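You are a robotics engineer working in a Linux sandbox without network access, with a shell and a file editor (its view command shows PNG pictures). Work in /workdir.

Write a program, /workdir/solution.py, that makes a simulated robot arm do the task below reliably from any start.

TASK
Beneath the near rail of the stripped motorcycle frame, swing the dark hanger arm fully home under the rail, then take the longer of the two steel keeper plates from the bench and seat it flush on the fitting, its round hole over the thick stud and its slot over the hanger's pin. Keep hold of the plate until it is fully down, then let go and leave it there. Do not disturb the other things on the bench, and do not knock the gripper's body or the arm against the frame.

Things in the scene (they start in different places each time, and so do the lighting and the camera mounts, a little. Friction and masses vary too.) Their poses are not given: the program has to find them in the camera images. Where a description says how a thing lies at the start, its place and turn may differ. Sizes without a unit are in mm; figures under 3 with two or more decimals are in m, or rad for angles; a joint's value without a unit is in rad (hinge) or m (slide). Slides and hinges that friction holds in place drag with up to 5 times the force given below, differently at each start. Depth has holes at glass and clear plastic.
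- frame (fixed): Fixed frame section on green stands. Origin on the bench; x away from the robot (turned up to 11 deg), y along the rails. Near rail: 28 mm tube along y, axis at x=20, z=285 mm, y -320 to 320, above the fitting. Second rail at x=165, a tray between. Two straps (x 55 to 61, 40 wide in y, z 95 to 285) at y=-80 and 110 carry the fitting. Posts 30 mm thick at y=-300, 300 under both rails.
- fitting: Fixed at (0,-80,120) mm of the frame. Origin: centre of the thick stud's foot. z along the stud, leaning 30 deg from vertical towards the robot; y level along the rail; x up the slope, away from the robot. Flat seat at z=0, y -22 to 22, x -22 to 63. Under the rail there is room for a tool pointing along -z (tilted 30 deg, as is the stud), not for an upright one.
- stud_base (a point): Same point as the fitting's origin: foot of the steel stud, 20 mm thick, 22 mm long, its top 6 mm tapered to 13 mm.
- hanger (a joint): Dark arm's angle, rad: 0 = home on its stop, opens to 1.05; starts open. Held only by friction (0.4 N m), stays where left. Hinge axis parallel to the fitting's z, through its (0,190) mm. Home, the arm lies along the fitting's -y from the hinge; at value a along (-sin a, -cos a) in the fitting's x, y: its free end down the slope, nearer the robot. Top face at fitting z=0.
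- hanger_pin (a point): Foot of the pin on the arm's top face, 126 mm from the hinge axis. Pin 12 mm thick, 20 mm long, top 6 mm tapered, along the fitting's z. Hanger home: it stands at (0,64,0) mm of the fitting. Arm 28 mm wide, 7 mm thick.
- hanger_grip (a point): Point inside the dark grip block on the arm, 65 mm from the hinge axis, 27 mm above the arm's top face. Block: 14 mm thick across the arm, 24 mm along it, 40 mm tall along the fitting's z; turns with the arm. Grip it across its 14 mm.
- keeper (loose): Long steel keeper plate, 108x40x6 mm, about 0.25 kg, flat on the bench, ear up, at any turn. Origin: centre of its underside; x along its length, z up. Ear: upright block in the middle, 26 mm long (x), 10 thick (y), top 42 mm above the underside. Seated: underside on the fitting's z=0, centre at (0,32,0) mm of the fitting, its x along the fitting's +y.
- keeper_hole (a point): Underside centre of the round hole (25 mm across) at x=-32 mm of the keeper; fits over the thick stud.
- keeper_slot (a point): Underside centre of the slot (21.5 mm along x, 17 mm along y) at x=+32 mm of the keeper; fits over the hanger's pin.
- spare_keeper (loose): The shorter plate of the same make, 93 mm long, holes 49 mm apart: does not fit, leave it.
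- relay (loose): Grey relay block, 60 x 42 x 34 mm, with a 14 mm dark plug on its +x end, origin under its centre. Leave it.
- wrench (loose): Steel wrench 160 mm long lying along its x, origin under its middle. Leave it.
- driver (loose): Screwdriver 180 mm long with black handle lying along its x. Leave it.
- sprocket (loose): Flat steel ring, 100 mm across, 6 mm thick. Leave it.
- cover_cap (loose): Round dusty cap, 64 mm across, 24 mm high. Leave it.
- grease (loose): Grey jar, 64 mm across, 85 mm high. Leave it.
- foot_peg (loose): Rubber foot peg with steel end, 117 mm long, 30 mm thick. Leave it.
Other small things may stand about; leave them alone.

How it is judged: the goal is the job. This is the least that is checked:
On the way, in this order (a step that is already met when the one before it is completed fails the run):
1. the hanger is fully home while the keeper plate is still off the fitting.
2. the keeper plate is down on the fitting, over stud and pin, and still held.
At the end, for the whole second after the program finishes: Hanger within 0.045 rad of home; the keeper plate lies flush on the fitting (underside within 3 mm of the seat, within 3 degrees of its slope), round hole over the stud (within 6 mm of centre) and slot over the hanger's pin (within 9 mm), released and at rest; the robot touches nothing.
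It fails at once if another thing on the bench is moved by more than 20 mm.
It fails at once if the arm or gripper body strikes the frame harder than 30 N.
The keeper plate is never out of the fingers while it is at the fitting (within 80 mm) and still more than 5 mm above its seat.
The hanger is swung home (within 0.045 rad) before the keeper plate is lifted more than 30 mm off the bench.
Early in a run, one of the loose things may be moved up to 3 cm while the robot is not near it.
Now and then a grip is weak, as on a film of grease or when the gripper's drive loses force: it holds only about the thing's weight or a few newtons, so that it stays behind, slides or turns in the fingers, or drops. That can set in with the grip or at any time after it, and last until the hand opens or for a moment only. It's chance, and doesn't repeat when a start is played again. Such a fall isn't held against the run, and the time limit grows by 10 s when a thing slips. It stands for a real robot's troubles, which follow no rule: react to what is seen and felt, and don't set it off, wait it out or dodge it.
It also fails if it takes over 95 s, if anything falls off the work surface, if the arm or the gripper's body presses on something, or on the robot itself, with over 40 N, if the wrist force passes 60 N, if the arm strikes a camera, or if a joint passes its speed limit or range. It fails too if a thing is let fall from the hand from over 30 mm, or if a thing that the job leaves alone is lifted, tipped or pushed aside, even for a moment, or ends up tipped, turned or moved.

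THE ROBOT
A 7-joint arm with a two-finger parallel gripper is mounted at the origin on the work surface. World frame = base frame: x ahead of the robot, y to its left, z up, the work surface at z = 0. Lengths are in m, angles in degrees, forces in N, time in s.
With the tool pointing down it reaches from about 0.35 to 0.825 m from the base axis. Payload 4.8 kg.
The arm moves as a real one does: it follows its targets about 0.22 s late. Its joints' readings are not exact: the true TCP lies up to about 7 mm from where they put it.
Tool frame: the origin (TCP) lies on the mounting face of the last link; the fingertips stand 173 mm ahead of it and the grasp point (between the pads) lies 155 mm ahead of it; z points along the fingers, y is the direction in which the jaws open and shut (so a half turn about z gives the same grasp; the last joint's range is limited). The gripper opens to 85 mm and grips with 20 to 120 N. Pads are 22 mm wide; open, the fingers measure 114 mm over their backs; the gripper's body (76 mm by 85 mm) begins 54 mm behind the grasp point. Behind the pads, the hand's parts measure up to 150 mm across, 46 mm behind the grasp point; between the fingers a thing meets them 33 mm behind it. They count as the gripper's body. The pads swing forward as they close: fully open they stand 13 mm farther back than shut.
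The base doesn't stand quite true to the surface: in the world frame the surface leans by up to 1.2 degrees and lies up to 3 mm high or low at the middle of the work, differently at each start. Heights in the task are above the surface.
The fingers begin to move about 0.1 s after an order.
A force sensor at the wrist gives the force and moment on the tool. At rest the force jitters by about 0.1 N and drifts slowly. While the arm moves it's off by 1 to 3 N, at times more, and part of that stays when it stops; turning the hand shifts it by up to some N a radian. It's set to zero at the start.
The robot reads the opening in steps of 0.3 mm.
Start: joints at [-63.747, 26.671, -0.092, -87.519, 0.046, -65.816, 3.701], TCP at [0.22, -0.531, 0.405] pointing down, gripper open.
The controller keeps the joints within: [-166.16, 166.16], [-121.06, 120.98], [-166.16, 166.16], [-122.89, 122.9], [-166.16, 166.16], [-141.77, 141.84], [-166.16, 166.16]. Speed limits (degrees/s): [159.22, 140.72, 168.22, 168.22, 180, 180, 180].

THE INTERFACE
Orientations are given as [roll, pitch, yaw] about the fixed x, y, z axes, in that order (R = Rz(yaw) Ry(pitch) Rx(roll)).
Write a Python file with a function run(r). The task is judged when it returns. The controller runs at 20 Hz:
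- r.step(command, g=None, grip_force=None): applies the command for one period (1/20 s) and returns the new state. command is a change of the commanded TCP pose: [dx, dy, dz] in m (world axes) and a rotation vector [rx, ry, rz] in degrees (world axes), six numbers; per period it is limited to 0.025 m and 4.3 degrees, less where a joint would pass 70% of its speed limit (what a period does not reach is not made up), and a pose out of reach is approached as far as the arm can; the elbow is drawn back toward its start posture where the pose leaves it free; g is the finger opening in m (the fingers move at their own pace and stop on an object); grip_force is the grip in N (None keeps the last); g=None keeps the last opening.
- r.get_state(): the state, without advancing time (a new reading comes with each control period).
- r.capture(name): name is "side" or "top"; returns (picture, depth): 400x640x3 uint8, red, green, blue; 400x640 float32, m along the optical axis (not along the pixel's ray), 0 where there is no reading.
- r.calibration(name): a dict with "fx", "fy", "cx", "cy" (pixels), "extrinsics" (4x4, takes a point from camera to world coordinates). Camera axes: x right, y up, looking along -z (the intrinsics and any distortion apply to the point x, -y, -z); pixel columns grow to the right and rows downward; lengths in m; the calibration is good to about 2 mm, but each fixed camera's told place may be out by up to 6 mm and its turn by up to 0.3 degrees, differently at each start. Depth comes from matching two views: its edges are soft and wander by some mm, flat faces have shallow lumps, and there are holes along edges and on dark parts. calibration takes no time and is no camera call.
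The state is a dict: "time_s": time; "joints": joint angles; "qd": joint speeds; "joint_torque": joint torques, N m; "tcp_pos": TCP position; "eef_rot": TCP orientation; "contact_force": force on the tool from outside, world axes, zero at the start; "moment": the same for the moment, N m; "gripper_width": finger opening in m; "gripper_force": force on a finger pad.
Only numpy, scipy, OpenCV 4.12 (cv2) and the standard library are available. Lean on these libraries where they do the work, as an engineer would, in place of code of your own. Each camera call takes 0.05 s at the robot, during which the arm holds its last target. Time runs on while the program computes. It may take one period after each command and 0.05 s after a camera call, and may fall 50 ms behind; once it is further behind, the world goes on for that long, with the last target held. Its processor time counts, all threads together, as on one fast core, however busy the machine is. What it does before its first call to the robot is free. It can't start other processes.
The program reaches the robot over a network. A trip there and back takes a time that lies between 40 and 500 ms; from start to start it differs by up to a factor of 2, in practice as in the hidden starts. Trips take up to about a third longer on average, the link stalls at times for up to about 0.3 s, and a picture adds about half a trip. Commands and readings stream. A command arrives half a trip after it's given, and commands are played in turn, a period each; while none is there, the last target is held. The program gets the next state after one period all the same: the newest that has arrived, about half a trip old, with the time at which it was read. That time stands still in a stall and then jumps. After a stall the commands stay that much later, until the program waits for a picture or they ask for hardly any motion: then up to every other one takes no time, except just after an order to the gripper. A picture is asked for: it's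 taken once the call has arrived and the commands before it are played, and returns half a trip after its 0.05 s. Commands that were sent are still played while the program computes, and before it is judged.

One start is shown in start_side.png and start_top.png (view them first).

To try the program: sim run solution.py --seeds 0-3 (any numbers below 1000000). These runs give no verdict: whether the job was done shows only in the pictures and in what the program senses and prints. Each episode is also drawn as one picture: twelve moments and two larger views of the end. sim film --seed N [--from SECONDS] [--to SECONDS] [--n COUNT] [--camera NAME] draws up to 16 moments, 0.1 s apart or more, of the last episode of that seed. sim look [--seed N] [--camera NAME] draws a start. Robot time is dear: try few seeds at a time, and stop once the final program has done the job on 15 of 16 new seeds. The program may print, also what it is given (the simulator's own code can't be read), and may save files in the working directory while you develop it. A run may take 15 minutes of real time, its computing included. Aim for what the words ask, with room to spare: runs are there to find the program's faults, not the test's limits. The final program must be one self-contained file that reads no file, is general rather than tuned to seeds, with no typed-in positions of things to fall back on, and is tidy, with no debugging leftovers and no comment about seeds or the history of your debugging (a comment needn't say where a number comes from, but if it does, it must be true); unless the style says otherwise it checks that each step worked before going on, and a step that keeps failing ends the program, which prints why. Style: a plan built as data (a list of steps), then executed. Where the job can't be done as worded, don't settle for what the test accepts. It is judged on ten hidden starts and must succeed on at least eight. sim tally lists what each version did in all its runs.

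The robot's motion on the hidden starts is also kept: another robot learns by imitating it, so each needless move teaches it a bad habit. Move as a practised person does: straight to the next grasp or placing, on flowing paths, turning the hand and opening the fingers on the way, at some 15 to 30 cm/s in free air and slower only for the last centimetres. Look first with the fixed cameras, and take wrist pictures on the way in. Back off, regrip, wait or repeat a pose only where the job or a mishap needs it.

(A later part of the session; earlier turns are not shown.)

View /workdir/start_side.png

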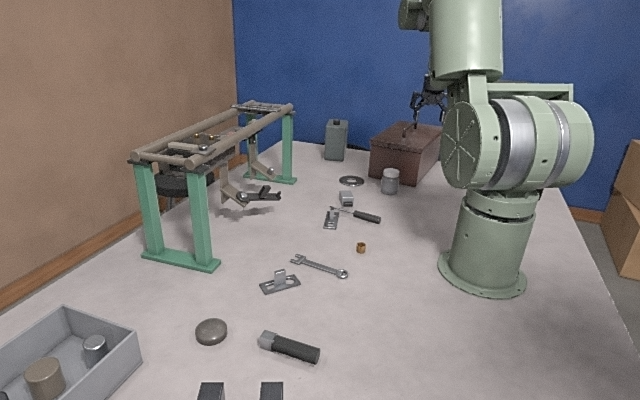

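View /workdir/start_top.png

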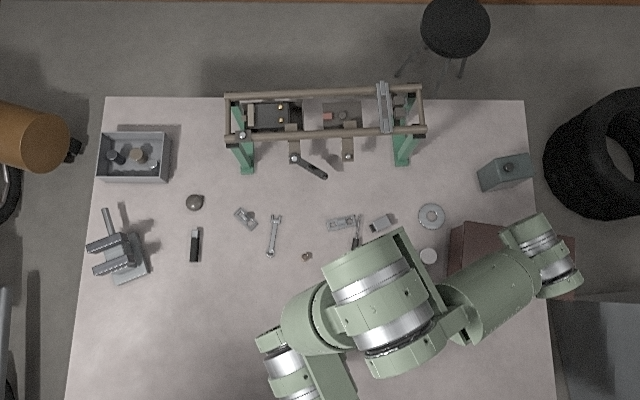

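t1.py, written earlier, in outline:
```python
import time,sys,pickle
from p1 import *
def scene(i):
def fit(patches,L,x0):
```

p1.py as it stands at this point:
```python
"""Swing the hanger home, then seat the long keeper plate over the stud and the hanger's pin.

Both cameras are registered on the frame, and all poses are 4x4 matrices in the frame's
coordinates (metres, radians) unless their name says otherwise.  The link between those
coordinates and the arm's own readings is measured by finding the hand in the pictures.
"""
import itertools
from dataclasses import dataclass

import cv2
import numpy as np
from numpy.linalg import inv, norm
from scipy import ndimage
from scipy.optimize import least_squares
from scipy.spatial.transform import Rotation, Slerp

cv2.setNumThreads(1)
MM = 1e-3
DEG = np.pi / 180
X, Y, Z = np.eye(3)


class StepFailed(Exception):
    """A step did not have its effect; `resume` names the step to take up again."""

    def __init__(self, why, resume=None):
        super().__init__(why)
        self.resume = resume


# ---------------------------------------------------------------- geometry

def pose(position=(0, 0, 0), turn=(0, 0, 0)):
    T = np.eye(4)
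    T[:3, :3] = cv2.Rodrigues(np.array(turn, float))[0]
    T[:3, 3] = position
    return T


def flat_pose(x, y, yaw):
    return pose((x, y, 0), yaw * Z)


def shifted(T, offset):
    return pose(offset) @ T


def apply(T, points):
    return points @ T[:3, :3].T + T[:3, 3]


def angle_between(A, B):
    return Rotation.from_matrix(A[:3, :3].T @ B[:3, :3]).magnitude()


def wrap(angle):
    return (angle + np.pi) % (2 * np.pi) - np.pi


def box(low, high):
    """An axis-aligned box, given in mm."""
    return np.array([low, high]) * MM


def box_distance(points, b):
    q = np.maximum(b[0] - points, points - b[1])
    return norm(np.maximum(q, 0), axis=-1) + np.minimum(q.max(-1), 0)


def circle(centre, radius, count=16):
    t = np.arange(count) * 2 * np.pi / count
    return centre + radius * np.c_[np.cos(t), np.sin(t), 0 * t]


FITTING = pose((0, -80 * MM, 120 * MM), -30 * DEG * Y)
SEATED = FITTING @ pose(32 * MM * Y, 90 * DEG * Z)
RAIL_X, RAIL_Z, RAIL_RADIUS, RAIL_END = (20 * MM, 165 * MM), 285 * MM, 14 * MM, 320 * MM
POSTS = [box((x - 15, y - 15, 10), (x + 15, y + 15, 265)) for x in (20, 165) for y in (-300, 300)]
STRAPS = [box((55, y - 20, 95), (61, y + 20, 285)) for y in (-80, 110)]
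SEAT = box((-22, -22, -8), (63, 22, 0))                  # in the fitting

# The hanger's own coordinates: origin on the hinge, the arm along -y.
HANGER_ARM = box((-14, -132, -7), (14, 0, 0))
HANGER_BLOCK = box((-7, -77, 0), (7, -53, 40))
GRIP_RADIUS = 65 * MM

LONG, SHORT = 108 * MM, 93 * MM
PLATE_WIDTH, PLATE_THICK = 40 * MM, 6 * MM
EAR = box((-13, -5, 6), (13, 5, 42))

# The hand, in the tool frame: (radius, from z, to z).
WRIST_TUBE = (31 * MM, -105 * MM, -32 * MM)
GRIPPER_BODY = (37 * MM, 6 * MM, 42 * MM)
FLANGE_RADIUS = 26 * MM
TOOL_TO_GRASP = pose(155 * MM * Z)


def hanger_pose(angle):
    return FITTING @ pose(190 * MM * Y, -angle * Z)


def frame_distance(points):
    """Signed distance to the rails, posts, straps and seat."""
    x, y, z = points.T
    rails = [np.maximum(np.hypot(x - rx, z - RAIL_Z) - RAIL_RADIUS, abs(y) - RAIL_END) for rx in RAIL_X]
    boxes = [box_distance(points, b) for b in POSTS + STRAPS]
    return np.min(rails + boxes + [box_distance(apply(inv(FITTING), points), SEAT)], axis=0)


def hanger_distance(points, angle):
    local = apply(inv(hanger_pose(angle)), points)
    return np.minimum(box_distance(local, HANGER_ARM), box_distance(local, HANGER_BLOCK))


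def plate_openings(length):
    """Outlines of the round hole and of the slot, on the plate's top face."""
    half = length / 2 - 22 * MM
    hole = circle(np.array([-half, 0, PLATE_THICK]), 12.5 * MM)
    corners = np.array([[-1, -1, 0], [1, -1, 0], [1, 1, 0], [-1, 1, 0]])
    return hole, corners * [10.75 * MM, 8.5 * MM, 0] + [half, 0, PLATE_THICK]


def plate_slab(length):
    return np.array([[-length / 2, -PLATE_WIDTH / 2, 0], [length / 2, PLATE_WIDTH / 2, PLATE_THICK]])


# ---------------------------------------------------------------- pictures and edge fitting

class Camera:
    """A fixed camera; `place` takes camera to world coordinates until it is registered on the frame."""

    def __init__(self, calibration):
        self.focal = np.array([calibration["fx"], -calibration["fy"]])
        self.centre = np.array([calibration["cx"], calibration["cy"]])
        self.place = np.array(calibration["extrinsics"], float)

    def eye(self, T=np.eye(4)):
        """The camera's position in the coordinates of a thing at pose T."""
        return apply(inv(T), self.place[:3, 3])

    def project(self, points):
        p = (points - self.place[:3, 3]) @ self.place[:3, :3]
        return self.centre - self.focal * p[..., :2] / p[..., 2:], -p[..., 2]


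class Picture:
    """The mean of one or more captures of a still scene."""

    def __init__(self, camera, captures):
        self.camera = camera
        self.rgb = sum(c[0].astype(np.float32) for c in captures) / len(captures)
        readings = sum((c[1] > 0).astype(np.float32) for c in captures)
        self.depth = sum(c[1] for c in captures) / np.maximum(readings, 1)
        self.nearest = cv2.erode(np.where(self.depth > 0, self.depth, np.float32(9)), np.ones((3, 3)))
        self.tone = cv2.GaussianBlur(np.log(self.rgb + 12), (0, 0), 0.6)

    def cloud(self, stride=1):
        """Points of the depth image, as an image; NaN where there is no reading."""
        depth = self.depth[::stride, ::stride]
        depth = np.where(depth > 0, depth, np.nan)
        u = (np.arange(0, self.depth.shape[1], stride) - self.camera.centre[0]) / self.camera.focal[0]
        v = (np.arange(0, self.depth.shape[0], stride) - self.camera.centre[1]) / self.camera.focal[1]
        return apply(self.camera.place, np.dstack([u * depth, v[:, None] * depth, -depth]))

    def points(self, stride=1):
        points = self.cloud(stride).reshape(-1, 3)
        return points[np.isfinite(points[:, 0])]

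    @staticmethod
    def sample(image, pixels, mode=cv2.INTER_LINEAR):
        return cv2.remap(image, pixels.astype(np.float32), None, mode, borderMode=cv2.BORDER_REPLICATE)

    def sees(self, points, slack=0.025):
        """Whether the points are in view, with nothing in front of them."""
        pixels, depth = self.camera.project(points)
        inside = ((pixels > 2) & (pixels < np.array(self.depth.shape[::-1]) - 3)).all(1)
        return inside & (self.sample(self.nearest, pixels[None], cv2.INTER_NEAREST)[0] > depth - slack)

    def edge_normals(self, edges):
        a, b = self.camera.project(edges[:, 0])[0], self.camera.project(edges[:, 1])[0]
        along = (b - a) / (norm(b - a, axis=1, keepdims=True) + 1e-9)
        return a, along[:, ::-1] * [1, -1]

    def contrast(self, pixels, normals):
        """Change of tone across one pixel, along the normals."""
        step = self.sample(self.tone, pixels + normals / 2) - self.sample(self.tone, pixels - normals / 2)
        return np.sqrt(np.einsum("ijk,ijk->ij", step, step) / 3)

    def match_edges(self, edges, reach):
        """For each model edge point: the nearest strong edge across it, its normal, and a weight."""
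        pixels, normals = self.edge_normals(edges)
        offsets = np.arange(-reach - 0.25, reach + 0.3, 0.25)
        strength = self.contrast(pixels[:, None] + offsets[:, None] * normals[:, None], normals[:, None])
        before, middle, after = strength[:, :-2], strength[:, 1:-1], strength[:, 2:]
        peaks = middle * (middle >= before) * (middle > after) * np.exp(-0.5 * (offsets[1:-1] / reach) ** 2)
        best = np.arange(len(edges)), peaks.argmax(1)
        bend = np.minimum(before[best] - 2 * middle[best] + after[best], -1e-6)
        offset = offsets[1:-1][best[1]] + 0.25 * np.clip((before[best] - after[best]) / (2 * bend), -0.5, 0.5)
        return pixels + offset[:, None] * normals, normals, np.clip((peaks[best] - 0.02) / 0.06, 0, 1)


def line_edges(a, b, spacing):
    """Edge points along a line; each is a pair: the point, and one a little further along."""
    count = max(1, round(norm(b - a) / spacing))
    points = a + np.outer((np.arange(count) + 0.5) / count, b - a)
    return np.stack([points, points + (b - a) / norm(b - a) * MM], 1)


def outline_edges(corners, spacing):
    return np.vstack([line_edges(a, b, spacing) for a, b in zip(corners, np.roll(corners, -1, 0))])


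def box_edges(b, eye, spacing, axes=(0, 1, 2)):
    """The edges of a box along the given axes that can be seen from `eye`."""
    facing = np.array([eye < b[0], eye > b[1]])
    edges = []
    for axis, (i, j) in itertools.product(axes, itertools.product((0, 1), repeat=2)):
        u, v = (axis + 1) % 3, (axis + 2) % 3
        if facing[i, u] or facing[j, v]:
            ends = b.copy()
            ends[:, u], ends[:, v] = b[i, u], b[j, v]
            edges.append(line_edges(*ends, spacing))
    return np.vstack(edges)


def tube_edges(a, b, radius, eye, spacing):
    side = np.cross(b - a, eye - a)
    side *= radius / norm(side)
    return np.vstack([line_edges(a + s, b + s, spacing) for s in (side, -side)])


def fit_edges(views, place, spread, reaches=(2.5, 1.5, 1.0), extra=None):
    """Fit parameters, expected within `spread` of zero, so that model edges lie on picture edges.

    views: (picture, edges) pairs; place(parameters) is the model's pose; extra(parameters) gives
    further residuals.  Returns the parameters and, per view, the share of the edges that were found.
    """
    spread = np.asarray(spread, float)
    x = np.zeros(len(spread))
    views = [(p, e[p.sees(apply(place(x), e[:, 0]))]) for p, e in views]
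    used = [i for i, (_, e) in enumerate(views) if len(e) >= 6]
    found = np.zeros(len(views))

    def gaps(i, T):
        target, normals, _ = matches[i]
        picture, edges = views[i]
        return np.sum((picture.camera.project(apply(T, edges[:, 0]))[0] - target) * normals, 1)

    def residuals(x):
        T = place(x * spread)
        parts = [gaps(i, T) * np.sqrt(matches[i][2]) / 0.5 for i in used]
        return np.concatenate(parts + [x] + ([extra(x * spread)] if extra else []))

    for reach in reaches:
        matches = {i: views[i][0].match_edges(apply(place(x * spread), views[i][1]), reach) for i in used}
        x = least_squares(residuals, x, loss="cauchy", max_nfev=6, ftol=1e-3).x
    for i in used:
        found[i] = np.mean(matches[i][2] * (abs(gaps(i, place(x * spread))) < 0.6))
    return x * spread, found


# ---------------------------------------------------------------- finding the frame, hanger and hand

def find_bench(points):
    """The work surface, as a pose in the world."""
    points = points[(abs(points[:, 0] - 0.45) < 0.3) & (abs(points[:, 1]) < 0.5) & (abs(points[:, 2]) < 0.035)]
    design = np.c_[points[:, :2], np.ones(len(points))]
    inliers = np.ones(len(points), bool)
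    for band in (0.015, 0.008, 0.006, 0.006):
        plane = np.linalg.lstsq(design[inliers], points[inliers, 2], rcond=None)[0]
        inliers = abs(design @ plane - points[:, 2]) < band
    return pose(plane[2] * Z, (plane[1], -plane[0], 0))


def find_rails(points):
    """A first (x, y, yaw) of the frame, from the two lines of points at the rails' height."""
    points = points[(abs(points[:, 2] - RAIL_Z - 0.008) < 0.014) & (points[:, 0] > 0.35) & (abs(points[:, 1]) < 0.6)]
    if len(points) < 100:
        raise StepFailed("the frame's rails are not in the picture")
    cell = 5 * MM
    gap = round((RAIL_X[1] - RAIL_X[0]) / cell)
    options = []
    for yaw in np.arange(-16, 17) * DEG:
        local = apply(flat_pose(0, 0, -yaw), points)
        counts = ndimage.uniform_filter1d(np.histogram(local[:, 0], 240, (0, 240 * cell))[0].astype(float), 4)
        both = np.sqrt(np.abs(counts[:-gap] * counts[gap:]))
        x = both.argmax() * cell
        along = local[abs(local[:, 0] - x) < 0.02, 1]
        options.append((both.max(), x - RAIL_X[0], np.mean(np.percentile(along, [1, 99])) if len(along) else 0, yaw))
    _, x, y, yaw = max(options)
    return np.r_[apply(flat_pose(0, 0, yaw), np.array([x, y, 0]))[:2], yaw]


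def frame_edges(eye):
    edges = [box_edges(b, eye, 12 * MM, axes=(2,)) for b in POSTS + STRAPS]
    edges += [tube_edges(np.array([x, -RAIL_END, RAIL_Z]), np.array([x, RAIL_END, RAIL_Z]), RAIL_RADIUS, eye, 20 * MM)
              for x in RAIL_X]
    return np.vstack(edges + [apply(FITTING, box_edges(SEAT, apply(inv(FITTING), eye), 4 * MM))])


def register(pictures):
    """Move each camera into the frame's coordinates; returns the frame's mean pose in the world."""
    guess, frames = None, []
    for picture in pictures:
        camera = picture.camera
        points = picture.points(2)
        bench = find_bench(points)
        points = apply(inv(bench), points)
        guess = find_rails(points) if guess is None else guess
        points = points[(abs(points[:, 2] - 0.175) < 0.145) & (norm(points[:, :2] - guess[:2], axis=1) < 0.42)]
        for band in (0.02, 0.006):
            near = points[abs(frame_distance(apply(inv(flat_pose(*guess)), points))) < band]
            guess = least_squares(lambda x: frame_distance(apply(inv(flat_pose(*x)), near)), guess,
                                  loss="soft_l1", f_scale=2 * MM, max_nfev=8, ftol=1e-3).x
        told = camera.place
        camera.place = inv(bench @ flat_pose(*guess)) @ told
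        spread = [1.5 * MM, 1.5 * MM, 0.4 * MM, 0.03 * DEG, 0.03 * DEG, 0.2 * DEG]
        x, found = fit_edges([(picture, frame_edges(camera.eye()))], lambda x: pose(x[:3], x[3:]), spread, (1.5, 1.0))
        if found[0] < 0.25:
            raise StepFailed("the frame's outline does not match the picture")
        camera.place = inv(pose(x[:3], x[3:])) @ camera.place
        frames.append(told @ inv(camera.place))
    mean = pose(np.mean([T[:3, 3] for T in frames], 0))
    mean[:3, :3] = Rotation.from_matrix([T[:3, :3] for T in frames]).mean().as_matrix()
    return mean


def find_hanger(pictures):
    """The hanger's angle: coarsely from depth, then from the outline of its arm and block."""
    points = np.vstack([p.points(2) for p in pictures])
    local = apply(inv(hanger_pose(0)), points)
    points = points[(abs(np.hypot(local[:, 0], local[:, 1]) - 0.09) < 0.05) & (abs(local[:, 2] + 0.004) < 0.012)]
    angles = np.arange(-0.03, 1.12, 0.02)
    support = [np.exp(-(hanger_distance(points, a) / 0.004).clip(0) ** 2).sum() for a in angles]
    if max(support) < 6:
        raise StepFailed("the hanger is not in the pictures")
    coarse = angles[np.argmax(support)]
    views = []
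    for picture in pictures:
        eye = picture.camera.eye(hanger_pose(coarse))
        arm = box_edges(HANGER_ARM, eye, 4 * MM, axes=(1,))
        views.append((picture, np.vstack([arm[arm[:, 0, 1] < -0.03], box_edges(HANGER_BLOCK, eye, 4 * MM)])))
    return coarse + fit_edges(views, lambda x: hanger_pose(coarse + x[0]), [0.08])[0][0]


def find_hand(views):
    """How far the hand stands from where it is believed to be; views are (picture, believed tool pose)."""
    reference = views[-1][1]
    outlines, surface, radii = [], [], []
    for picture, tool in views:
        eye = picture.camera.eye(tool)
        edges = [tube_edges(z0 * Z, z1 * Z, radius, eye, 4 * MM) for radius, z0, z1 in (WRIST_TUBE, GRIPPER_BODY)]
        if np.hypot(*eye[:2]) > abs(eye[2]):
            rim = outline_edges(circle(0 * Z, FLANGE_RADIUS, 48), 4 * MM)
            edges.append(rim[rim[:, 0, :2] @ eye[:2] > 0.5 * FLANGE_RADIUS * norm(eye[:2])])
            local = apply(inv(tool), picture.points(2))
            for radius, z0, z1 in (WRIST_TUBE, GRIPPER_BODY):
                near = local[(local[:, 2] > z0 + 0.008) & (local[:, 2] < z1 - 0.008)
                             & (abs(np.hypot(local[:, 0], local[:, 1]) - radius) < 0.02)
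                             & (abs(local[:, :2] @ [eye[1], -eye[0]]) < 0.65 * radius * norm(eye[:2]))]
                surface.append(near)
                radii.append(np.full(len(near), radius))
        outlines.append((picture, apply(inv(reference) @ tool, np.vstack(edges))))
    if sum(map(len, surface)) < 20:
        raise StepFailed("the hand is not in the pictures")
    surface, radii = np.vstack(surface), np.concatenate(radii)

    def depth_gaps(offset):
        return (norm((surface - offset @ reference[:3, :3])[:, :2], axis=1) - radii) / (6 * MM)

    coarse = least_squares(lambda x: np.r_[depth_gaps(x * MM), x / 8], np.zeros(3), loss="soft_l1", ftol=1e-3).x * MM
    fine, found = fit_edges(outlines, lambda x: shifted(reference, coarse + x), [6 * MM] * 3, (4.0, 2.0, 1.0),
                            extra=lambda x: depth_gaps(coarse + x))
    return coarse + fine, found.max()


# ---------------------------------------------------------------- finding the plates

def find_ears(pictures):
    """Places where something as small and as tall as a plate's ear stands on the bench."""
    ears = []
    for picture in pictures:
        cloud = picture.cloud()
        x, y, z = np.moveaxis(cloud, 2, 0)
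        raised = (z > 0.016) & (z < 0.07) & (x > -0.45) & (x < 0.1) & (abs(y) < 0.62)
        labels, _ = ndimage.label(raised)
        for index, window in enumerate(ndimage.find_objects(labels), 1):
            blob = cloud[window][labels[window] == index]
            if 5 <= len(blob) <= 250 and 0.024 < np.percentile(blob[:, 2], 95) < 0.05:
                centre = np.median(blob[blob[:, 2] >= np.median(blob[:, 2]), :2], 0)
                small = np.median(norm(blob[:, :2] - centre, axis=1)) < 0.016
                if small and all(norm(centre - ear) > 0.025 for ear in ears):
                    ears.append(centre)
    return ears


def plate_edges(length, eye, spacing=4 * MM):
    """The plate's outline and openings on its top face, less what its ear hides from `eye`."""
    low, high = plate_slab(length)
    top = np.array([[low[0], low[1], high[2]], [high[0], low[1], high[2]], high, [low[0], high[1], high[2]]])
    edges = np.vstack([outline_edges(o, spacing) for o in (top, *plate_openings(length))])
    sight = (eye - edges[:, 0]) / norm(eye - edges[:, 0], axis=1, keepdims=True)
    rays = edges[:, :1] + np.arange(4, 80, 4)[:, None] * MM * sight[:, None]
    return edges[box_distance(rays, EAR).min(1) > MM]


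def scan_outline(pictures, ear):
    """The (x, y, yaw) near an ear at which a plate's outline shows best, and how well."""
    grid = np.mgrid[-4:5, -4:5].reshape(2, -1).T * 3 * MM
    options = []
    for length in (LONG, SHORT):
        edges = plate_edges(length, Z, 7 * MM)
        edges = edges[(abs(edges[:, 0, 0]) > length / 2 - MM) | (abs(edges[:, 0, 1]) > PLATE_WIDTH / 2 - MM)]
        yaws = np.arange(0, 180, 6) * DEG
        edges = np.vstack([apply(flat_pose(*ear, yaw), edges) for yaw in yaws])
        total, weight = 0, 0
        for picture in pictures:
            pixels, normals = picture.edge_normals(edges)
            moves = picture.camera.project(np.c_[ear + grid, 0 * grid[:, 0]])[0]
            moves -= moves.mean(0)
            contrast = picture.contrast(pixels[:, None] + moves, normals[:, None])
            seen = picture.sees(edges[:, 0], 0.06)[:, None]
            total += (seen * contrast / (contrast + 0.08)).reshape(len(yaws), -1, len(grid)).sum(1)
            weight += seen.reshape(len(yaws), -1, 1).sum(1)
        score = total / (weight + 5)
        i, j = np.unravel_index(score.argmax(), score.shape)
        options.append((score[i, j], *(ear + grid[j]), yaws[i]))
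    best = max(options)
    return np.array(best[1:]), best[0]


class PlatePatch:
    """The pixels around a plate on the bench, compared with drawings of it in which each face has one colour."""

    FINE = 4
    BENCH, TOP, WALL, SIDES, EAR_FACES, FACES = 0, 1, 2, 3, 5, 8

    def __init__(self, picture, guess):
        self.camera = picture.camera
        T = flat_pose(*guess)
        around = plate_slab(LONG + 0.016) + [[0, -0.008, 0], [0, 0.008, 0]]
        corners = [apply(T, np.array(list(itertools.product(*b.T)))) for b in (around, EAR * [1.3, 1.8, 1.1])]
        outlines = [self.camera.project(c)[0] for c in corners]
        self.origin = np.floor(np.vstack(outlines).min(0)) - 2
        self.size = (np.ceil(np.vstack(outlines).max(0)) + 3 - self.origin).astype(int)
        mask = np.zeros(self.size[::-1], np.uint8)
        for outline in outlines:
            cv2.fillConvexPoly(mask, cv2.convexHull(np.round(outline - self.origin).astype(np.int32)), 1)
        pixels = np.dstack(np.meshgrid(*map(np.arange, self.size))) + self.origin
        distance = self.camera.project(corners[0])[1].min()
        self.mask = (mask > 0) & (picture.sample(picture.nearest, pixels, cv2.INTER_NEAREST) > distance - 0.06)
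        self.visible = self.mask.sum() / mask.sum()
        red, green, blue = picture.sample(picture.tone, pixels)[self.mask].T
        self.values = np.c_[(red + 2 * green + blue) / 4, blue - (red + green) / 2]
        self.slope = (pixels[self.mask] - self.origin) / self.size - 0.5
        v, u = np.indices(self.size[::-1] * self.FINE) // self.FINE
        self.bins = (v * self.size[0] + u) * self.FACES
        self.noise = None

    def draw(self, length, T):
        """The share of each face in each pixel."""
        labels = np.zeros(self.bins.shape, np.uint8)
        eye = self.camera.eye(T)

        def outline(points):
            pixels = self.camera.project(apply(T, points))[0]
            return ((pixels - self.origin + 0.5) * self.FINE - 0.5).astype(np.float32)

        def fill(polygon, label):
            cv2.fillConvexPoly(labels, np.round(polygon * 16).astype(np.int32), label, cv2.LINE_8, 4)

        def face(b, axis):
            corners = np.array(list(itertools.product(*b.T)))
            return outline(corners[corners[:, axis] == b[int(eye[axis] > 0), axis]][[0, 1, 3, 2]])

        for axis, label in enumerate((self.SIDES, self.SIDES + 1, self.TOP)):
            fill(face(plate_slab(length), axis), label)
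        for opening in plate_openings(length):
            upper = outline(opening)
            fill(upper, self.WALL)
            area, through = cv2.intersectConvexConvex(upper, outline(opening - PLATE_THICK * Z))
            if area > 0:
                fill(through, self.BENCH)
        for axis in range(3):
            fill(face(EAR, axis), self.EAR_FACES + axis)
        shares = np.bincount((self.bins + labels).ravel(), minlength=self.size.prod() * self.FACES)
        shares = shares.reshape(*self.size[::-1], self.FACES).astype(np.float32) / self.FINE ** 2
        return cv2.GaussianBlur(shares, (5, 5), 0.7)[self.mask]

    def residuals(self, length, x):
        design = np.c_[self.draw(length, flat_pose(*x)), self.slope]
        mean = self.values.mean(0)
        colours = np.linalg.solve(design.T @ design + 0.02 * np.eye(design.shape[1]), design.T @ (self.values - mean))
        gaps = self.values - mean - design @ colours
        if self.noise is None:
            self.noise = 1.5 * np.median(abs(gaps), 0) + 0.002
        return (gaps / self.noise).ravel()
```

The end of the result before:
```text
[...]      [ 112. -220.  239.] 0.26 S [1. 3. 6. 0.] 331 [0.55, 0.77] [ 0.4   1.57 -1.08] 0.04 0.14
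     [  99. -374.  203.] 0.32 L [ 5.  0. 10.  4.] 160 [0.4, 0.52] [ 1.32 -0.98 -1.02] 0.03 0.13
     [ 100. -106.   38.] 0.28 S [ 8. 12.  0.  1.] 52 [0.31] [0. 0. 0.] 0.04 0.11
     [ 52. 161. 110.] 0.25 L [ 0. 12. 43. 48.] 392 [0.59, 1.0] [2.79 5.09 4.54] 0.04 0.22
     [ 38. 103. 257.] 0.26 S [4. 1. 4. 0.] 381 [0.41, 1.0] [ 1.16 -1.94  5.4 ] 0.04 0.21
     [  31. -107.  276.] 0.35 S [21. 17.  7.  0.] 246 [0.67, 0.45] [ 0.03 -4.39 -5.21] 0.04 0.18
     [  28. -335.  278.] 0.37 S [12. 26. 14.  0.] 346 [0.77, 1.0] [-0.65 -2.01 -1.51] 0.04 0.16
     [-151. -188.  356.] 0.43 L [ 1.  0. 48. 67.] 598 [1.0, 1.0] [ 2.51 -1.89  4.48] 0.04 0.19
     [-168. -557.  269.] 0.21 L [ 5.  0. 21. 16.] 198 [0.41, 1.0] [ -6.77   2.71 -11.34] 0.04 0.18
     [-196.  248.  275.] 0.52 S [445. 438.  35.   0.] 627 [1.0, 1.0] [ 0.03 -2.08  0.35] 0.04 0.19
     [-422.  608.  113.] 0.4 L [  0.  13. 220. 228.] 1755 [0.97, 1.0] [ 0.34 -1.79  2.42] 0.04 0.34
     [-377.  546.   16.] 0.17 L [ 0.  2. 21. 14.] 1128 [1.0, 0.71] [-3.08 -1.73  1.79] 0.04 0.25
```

```bash
cd /workdir; python3 - <<'E'
s=open('p1.py').read()
s=s.replace("""        raised = (z > 0.016) & (z < 0.07) & (x > -0.45) & (x < 0.1) & (abs(y) < 0.62)
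""","""        smeared = cv2.dilate((z > 0.075).astype(np.uint8), np.ones((11, 11))) > 0
        raised = (z > 0.016) & ~smeared & (x > -0.42) & (x < 0.05) & (abs(y) < 0.55)
""")
s=s.replace("""                if small and all(""","""                if small and all(""")
open('p1.py','w').write(s)
E
cat > t2.py <<'E'
from t1 import *
out=[]
for i in range(40):
    pics,W=scene(i);ears=find_ears(pics);row=[]
    for e in ears:
        g,s=scan_outline(pics,e)
        if s<.33: row.append(f'({s:.2f})');continue
        pa=[PlatePatch(p,g) for p in pics];pa=[p for p in pa if p.visible>.3]
        if not pa: continue
        R=[fit(pa,L,g+[0,0,f]) for L in (LONG,SHORT) for f in (0,np.pi)];c=np.array([r[0] for r in R]);k=c.argmin()
        ex=[1-np.sum((p.residuals((LONG,SHORT)[k//2],R[k][1]).reshape(-1,2)*p.noise)[:,0]**2)/np.var(p.values[:,0])/len(p.values) for p in pa]
        row.append(f"{(R[k][1]*[1e3,1e3,1/DEG]).round()} {s:.2f} {'LLSS'[k]} {(c-c.min()).round()} {np.round(ex,2)}")
        out.append((i,R[k][1],k//2,c-c.min(),s))
    print(i,' | '.join(row))
pickle.dump(out,open('pl.pkl','wb'))
E
export OMP_NUM_THREADS=1 OPENBLAS_NUM_THREADS=1; python3 t2.py
```

```text
0 [-84. 181.   5.] 0.49 L [  0.  38. 349. 343.] [0.44 0.82] | [   3. -296.  276.] 0.41 S [35. 21.  5.  0.] [0.62 0.66] | [-123. -234.  308.] 0.52 S [101.  99.   6.   0.] [0.47 0.89]
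1 [-136.  340.    2.] 0.46 L [  0.   9. 299. 281.] [0.61 0.56] | [-213.   35.  279.] 0.56 S [179. 178.  17.   0.] [0.51 0.86] | [-390. -453.  354.] 0.34 L [ 4.  0. 26. 20.] [0.4 0.7] | [-408. -445.    9.] 0.37 L [ 0.  7. 16. 18.] [0.38 0.65] | [  27. -278.  169.] 0.47 L [ 0.  7. 18. 10.] [0.55 0.56] | (0.31)
2 [ -87. -171.  216.] 0.60 L [ 19.   0. 129. 119.] [0.6  0.87] | [-260.   84.  350.] 0.42 S [365. 357.  31.   0.] [0.43 0.61]
3 [-146. -306.  302.] 0.52 L [14.  0. 40. 25.] [0.54 0.8 ] | [-248.  130.  325.] 0.46 S [193. 194.   3.   0.] [0.52 0.77] | [-264. -199.   15.] 0.56 S [53. 60.  0.  3.] [0.43 0.64] | [-415.  560.  179.] 0.39 S [50. 59.  4.  0.] [0.38 0.26]
4 [-208.   80.  132.] 0.48 L [  0.  54. 246. 267.] [0.51 0.72] | [-285.  264.  349.] 0.47 S [454. 441.  36.   0.] [0.48 0.69] | (0.32)
5 [-96. -20. 338.] 0.45 S [207. 195.  21.   0.] [0.33 0.77] | [-263. -539.  166.] 0.43 L [ 0.  5. 14. 24.] [0.75 0.83] | [-222. -554.  346.] 0.37 L [ 5.  0. 30. 29.] [0.75 0.8 ] | [-350. -530.  262.] 0.44 L [3. 0. 3. 6.] [0.78] | [  25. -277.    5.] 0.43 S [21. 26.  0.  3.] [0.71 0.73] | [-198. -368.  262.] 0.64 L [10.  0. 14.  6.] [0.84]
6 [ -6. 179. 269.] 0.51 L [ 26.   0. 116. 102.] [0.66 0.7 ] | [-107. -135.  169.] 0.50 S [110. 108.   0.   9.] [0.27 0.89]
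7 [ 54. 377. 270.] 0.34 S [163. 191.   4.   0.] [0.6  0.35] | [ -74. -143.  212.] 0.50 L [ 40.   0. 221. 197.] [0.41 0.78] | [-181. -310.  248.] 0.43 S [143. 136.   5.   0.] [0.56 0.81] | [-249. -235.    6.] 0.55 S [82. 74.  0. 12.] [0.47 0.67]
8 [-141. -166.   59.] 0.47 L [  0.  11. 215. 236.] [0.3  0.84] | [-187.  228.  208.] 0.43 S [362. 355.  47.   0.] [0.53 0.67] | [  25. -302.  168.] 0.37 S [79. 56.  0. 14.] [0.66 0.68]
9 [ -63. -338.   94.] 0.47 L [ 0. 18. 95. 99.] [0.53 0.57] | [-177. -125.   90.] 0.47 S [155. 166.   0.  20.] [0.35 0.61]
10 [ 14. 279. 319.] 0.40 S [26. 22.  7.  0.] [0.52 0.46] | [-145.  236.  169.] 0.51 L [  0.  65. 304. 352.] [0.54 0.47] | [-194. -204.   56.] 0.43 S [ 91. 101.   0.  20.] [0.53 0.77] | [   2. -298.  274.] 0.44 S [33. 22.  2.  0.] [0.76 0.67]
11 [-168.  416.  185.] 0.40 L [ 92.   0. 616. 550.] [0.43 0.75] | [-139.  -76.  336.] 0.49 S [204. 202.  15.   0.] [0.35 0.92] | [  25. -292.   61.] 0.36 S [18. 22.  0.  6.] [0.51 0.53] | (0.32) | [-160.  541.  155.] 0.36 S [ 2. 23.  0. 32.] [0.54 0.6 ]
12 [  41. -478.  138.] 0.47 L [ 0. 24. 26. 31.] [0.33 0.67] | [-143.   45.  240.] 0.47 S [254. 262.  37.   0.] [0.27 0.7 ]
13 [-214.    6.  227.] 0.51 S [296. 289.  38.   0.] [0.5  0.78] | [-260. -148.  314.] 0.49 L [ 16.   0. 135. 129.] [0.49 0.64] | [-378. -162.  329.] 0.54 S [70. 56.  9.  0.] [0.5  0.74] | [ 56. 552. 336.] 0.33 L [12.  0. 91. 74.] [0.41 0.15] | [-47. 545. 175.] 0.34 S [130. 146.   0.  39.] [0.81 0.69]
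14 [-117.  -99.  330.] 0.50 L [ 9.  0. 41. 48.] [0.58 0.65] | [-107.  377.   52.] 0.51 S [426. 430.   0.  33.] [0.57 0.82] | [-104.  557.  168.] 0.42 L [ 0. 34. 65. 83.] [0.49 0.61] | [  20. -285.  210.] 0.48 S [24. 15. 16.  0.] [0.67 0.57]
15 [ -33. -210.  354.] 0.48 L [15.  0. 47. 58.] [0.25 0.62] | [-250.  218.   21.] 0.53 S [378. 397.   0.  44.] [0.62 0.72]
16 [-57. 131. 208.] 0.47 L [ 48.   0. 312. 283.] [0.73 0.78] | [-119.  537.  120.] 0.37 S [42. 55.  0.  4.] [0.37 0.31] | [-184. -203.  244.] 0.56 S [74. 70. 22.  0.] [0.37 0.8 ] | [  29. -296.  176.] 0.47 S [ 3. 16.  0.  2.] [0.72 0.34]
17 [-250.  156.  196.] 0.50 S [240. 242.  11.   0.] [0.33 0.84] | [-260.  -43.   95.] 0.51 L [ 0.  7. 31. 31.] [0.47 0.73] | [-247. -390.  110.] 0.43 S [12. 10.  0.  2.] [0.8  0.84]
18 [-163.  152.   25.] 0.44 L [ 0. 21. 79. 92.] [0.55 0.62] | [-304. -125.    1.] 0.56 S [67. 82.  0.  3.] [0.49 0.57] | [-278. -174.   92.] 0.47 S [9. 8. 0. 6.] [0.47 0.35] | [-359.  260.  151.] 0.46 S [386. 424.   0.  60.] [0.43 0.59] | [-296. -489.  151.] 0.36 L [ 0.  2. 20. 19.] [0.68 0.58] | [-247. -518.    9.] 0.35 S [42. 45.  0. 17.] [0.77 0.85] | [-368. -507.   -2.] 0.48 S [ 7. 14.  0.  4.] [0.59 0.74] | [  28. -278.  190.] 0.47 L [ 2.  0. 45. 39.] [0.64 0.54]
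19 [-139.   30.  302.] 0.46 L [  4.   0. 115. 131.] [0.37 0.51] | [-189.  254.  335.] 0.52 S [382. 333.  45.   0.] [0.49 0.62] | [ -96. -495.  142.] 0.33 L [ 0. 34. 31. 47.] [0.72 0.73] | [  21. -280.   79.] 0.38 S [31. 38.  0. 24.] [0.44 0.24]
20 [-156.  -17.  286.] 0.52 S [178. 173.  33.   0.] [0.45 0.75] | [-236. -350.  228.] 0.48 L [ 0.  0. 45. 53.] [0.86]
21 [-150.   76.  161.] 0.48 L [  0.  39. 255. 301.] [0.44 0.92] | [-262. -307.  163.] 0.53 S [115. 118.   0.   1.] [0.45 0.92] | [  27. -295.  181.] 0.40 S [20. 15. 17.  0.] [0.62 0.51]
22 [  16. -288.  228.] 0.34 S [53. 46. 20.  0.] [0.54 0.57] | [-186. -153.  227.] 0.50 L [ 36.   0. 211. 196.] [0.64 0.72] | [-193.  232.  337.] 0.40 S [422. 374.  39.   0.] [0.5  0.78] | [-310. -530.  349.] 0.39 L [ 0.  0. 15. 16.] [0.73 0.58] | [-329. -123.   15.] 0.39 L [ 0.  3. 16.  8.] [0.67 0.65] | [-394. -516.  168.] 0.46 L [ 0.  6. 33. 47.] [0.58 0.86]
23 [-110.  -72.  203.] 0.49 S [196. 192.  29.   0.] [0.26 0.8 ] | [-179.  118.   78.] 0.46 L [  0.  32. 188. 216.] [0.33 0.82] | [  30. -299.  186.] 0.38 S [27. 22.  2.  0.] [0.38 0.43]
24 [-107. -100.   91.] 0.47 L [ 0. 20. 78. 75.] [0.25 0.53] | [-181.  234.  148.] 0.53 S [488. 519.   0.  96.] [0.45 0.75] | [-319.  539.  300.] 0.34 S [22. 34. 11.  0.] [0.39 0.9 ]
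25 [-100.  -11.  230.] 0.48 S [220. 192.  38.   0.] [0.36 0.9 ] | [-112. -247.   10.] 0.45 L [ 0. 17. 80. 79.] [0.66 0.76] | [-125. -520.    0.] 0.37 S [21. 19.  0.  3.] [0.54 0.69]
26 [-163.  -18.   20.] 0.49 L [  0.  45. 216. 227.] [0.48 0.74] | [-327. -294.  355.] 0.48 S [150. 148.  18.   0.] [0.36 0.86]
27 [-156.   14.  287.] 0.46 L [11.  0. 71. 70.] [0.3 0.6] | [-217.  163.  116.] 0.42 S [121. 120.   0.   4.] [0.34 0.39] | (0.30)
28 [-165.  120.   38.] 0.46 L [  0.  16. 212. 228.] [0.29 0.64] | [-166. -540.  351.] 0.37 S [14.  1.  7.  0.] [0.69 0.72] | [-157. -310.  301.] 0.60 S [159. 156.   6.   0.] [0.61 0.83]
29 [-230.  201.  162.] 0.50 S [341. 346.   0.  60.] [0.35 0.64] | [  27. -288.  198.] 0.42 S [28. 27. 12.  0.] [0.61 0.6 ] | [-15.  98. 204.] 0.46 L [ 33.   0. 115. 103.] [0.43 0.39]
30 [-132. -130.  332.] 0.57 L [ 21.   0. 240. 231.] [0.74 0.79] | [-168.  260.  155.] 0.55 S [358. 368.   0.  45.] [0.58 0.56] | [-279.  -73.  166.] 0.42 L [ 0. 12. 10. 10.] [0.5  0.34] | [  27. -279.    2.] 0.45 S [26. 35.  0.  1.] [0.65 0.63]
31 [-188.  -79.  155.] 0.48 L [  0.  13. 132. 142.] [0.4  0.56] | [-211. -198.   60.] 0.46 S [31. 45.  0.  9.] [0.45 0.73] | [-273. -480.  350.] 0.42 S [27. 13. 22.  0.] [0.57 0.71] | [  28. -279.    7.] 0.48 S [ 4. 11.  0. 12.] [0.74 0.79]
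32 [-147. -262.  340.] 0.40 S [25. 46.  3.  0.] [0.43 0.48] | [-147.  -24.   49.] 0.48 S [240. 242.   0.  25.] [0.37 0.9 ] | [-212.  395.  133.] 0.55 L [  0. 111. 450. 491.] [0.52 0.69] | [-270. -496.  186.] 0.45 L [12.  0.  0. 16.] [0.51 0.64]
33 [-201.   37.  226.] 0.43 S [203. 181.  52.   0.] [0.32 0.91] | [-301. -119.    7.] 0.59 S [67. 74.  0.  8.] [0.41 0.63] | [-373. -464.  155.] 0.39 S [15. 17.  0.  4.] [0.84 0.88] | [-247. -301.   85.] 0.48 L [ 0.  8. 16. 21.] [0.51 0.7 ]
34 [-46. 201.   1.] 0.47 L [  0.  55. 349. 363.] [0.59 0.87] | [-158. -225.   81.] 0.44 S [125. 126.   0.  29.] [0.58 0.75] | [-221. -533.  305.] 0.42 S [15.  8.  6.  0.] [0.9  0.72]
35 [ -97. -544.  348.] 0.42 S [56. 40. 10.  0.] [0.75 0.74] | [-119. -553.  234.] 0.36 S [40. 39. 12.  0.] [0.69 0.7 ] | [ -6. 547.  86.] 0.34 S [67. 97.  0. 10.] [0.3  0.31] | [-171.    8.  102.] 0.57 L [  0.  30. 107. 118.] [0.46 0.74] | [-212. -112.  160.] 0.45 S [100.  96.   0.  23.] [0.36 0.76] | [-292.   -9.  331.] 0.54 S [58. 55. 15.  0.] [0.54 0.66] | [-285. -398.  295.] 0.34 S [39. 25.  2.  0.] [0.65 0.66] | [  22. -283.  232.] 0.39 S [32. 28. 14.  0.] [0.42 0.46]
36 [-94. 117. 286.] 0.53 L [35.  0. 62. 37.] [0.47 0.79] | [-169. -103.   51.] 0.50 S [122. 127.   0.  29.] [0.53 0.82] | [-215. -371.  210.] 0.39 L [ 3.  0. 31. 27.] [0.46 0.66] | (0.31) | [  28. -293.  213.] 0.39 S [41. 40. 13.  0.] [0.29 0.5 ]
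37 [-40. 555. 332.] 0.37 S [89. 78. 29.  0.] [0.35 0.37] | [-142.  -88.  239.] 0.50 L [27.  0. 86. 85.] [0.47 0.77] | [-184.  101.  267.] 0.56 S [216. 220.  13.   0.] [0.67 0.9 ] | [-271. -415.  346.] 0.42 L [12.  0. 24. 14.] [0.57 0.56]
38 [ -75. -546.  301.] 0.41 L [ 5.  0. 10.  1.] [0.7  0.64] | [-185.  389.  326.] 0.51 L [ 32.   0. 297. 285.] [0.59 0.52] | [-250.  121.   80.] 0.48 S [113. 129.   0.  17.] [0.52 0.63] | [  35. -304.    2.] 0.47 S [45. 39.  0. 25.] [0.56 0.46]
39 (0.31) | [-151. -188.  356.] 0.43 L [ 1.  0. 48. 67.] [0.15 0.68] | [-196.  248.  275.] 0.52 S [445. 438.  35.   0.] [0.67 0.67] | [-233. -494.  350.] 0.35 S [43. 25. 12.  0.] [0.73 0.85] | [  24. -290.  219.] 0.35 S [45. 36. 27.  0.] [0.39 0.39]
```

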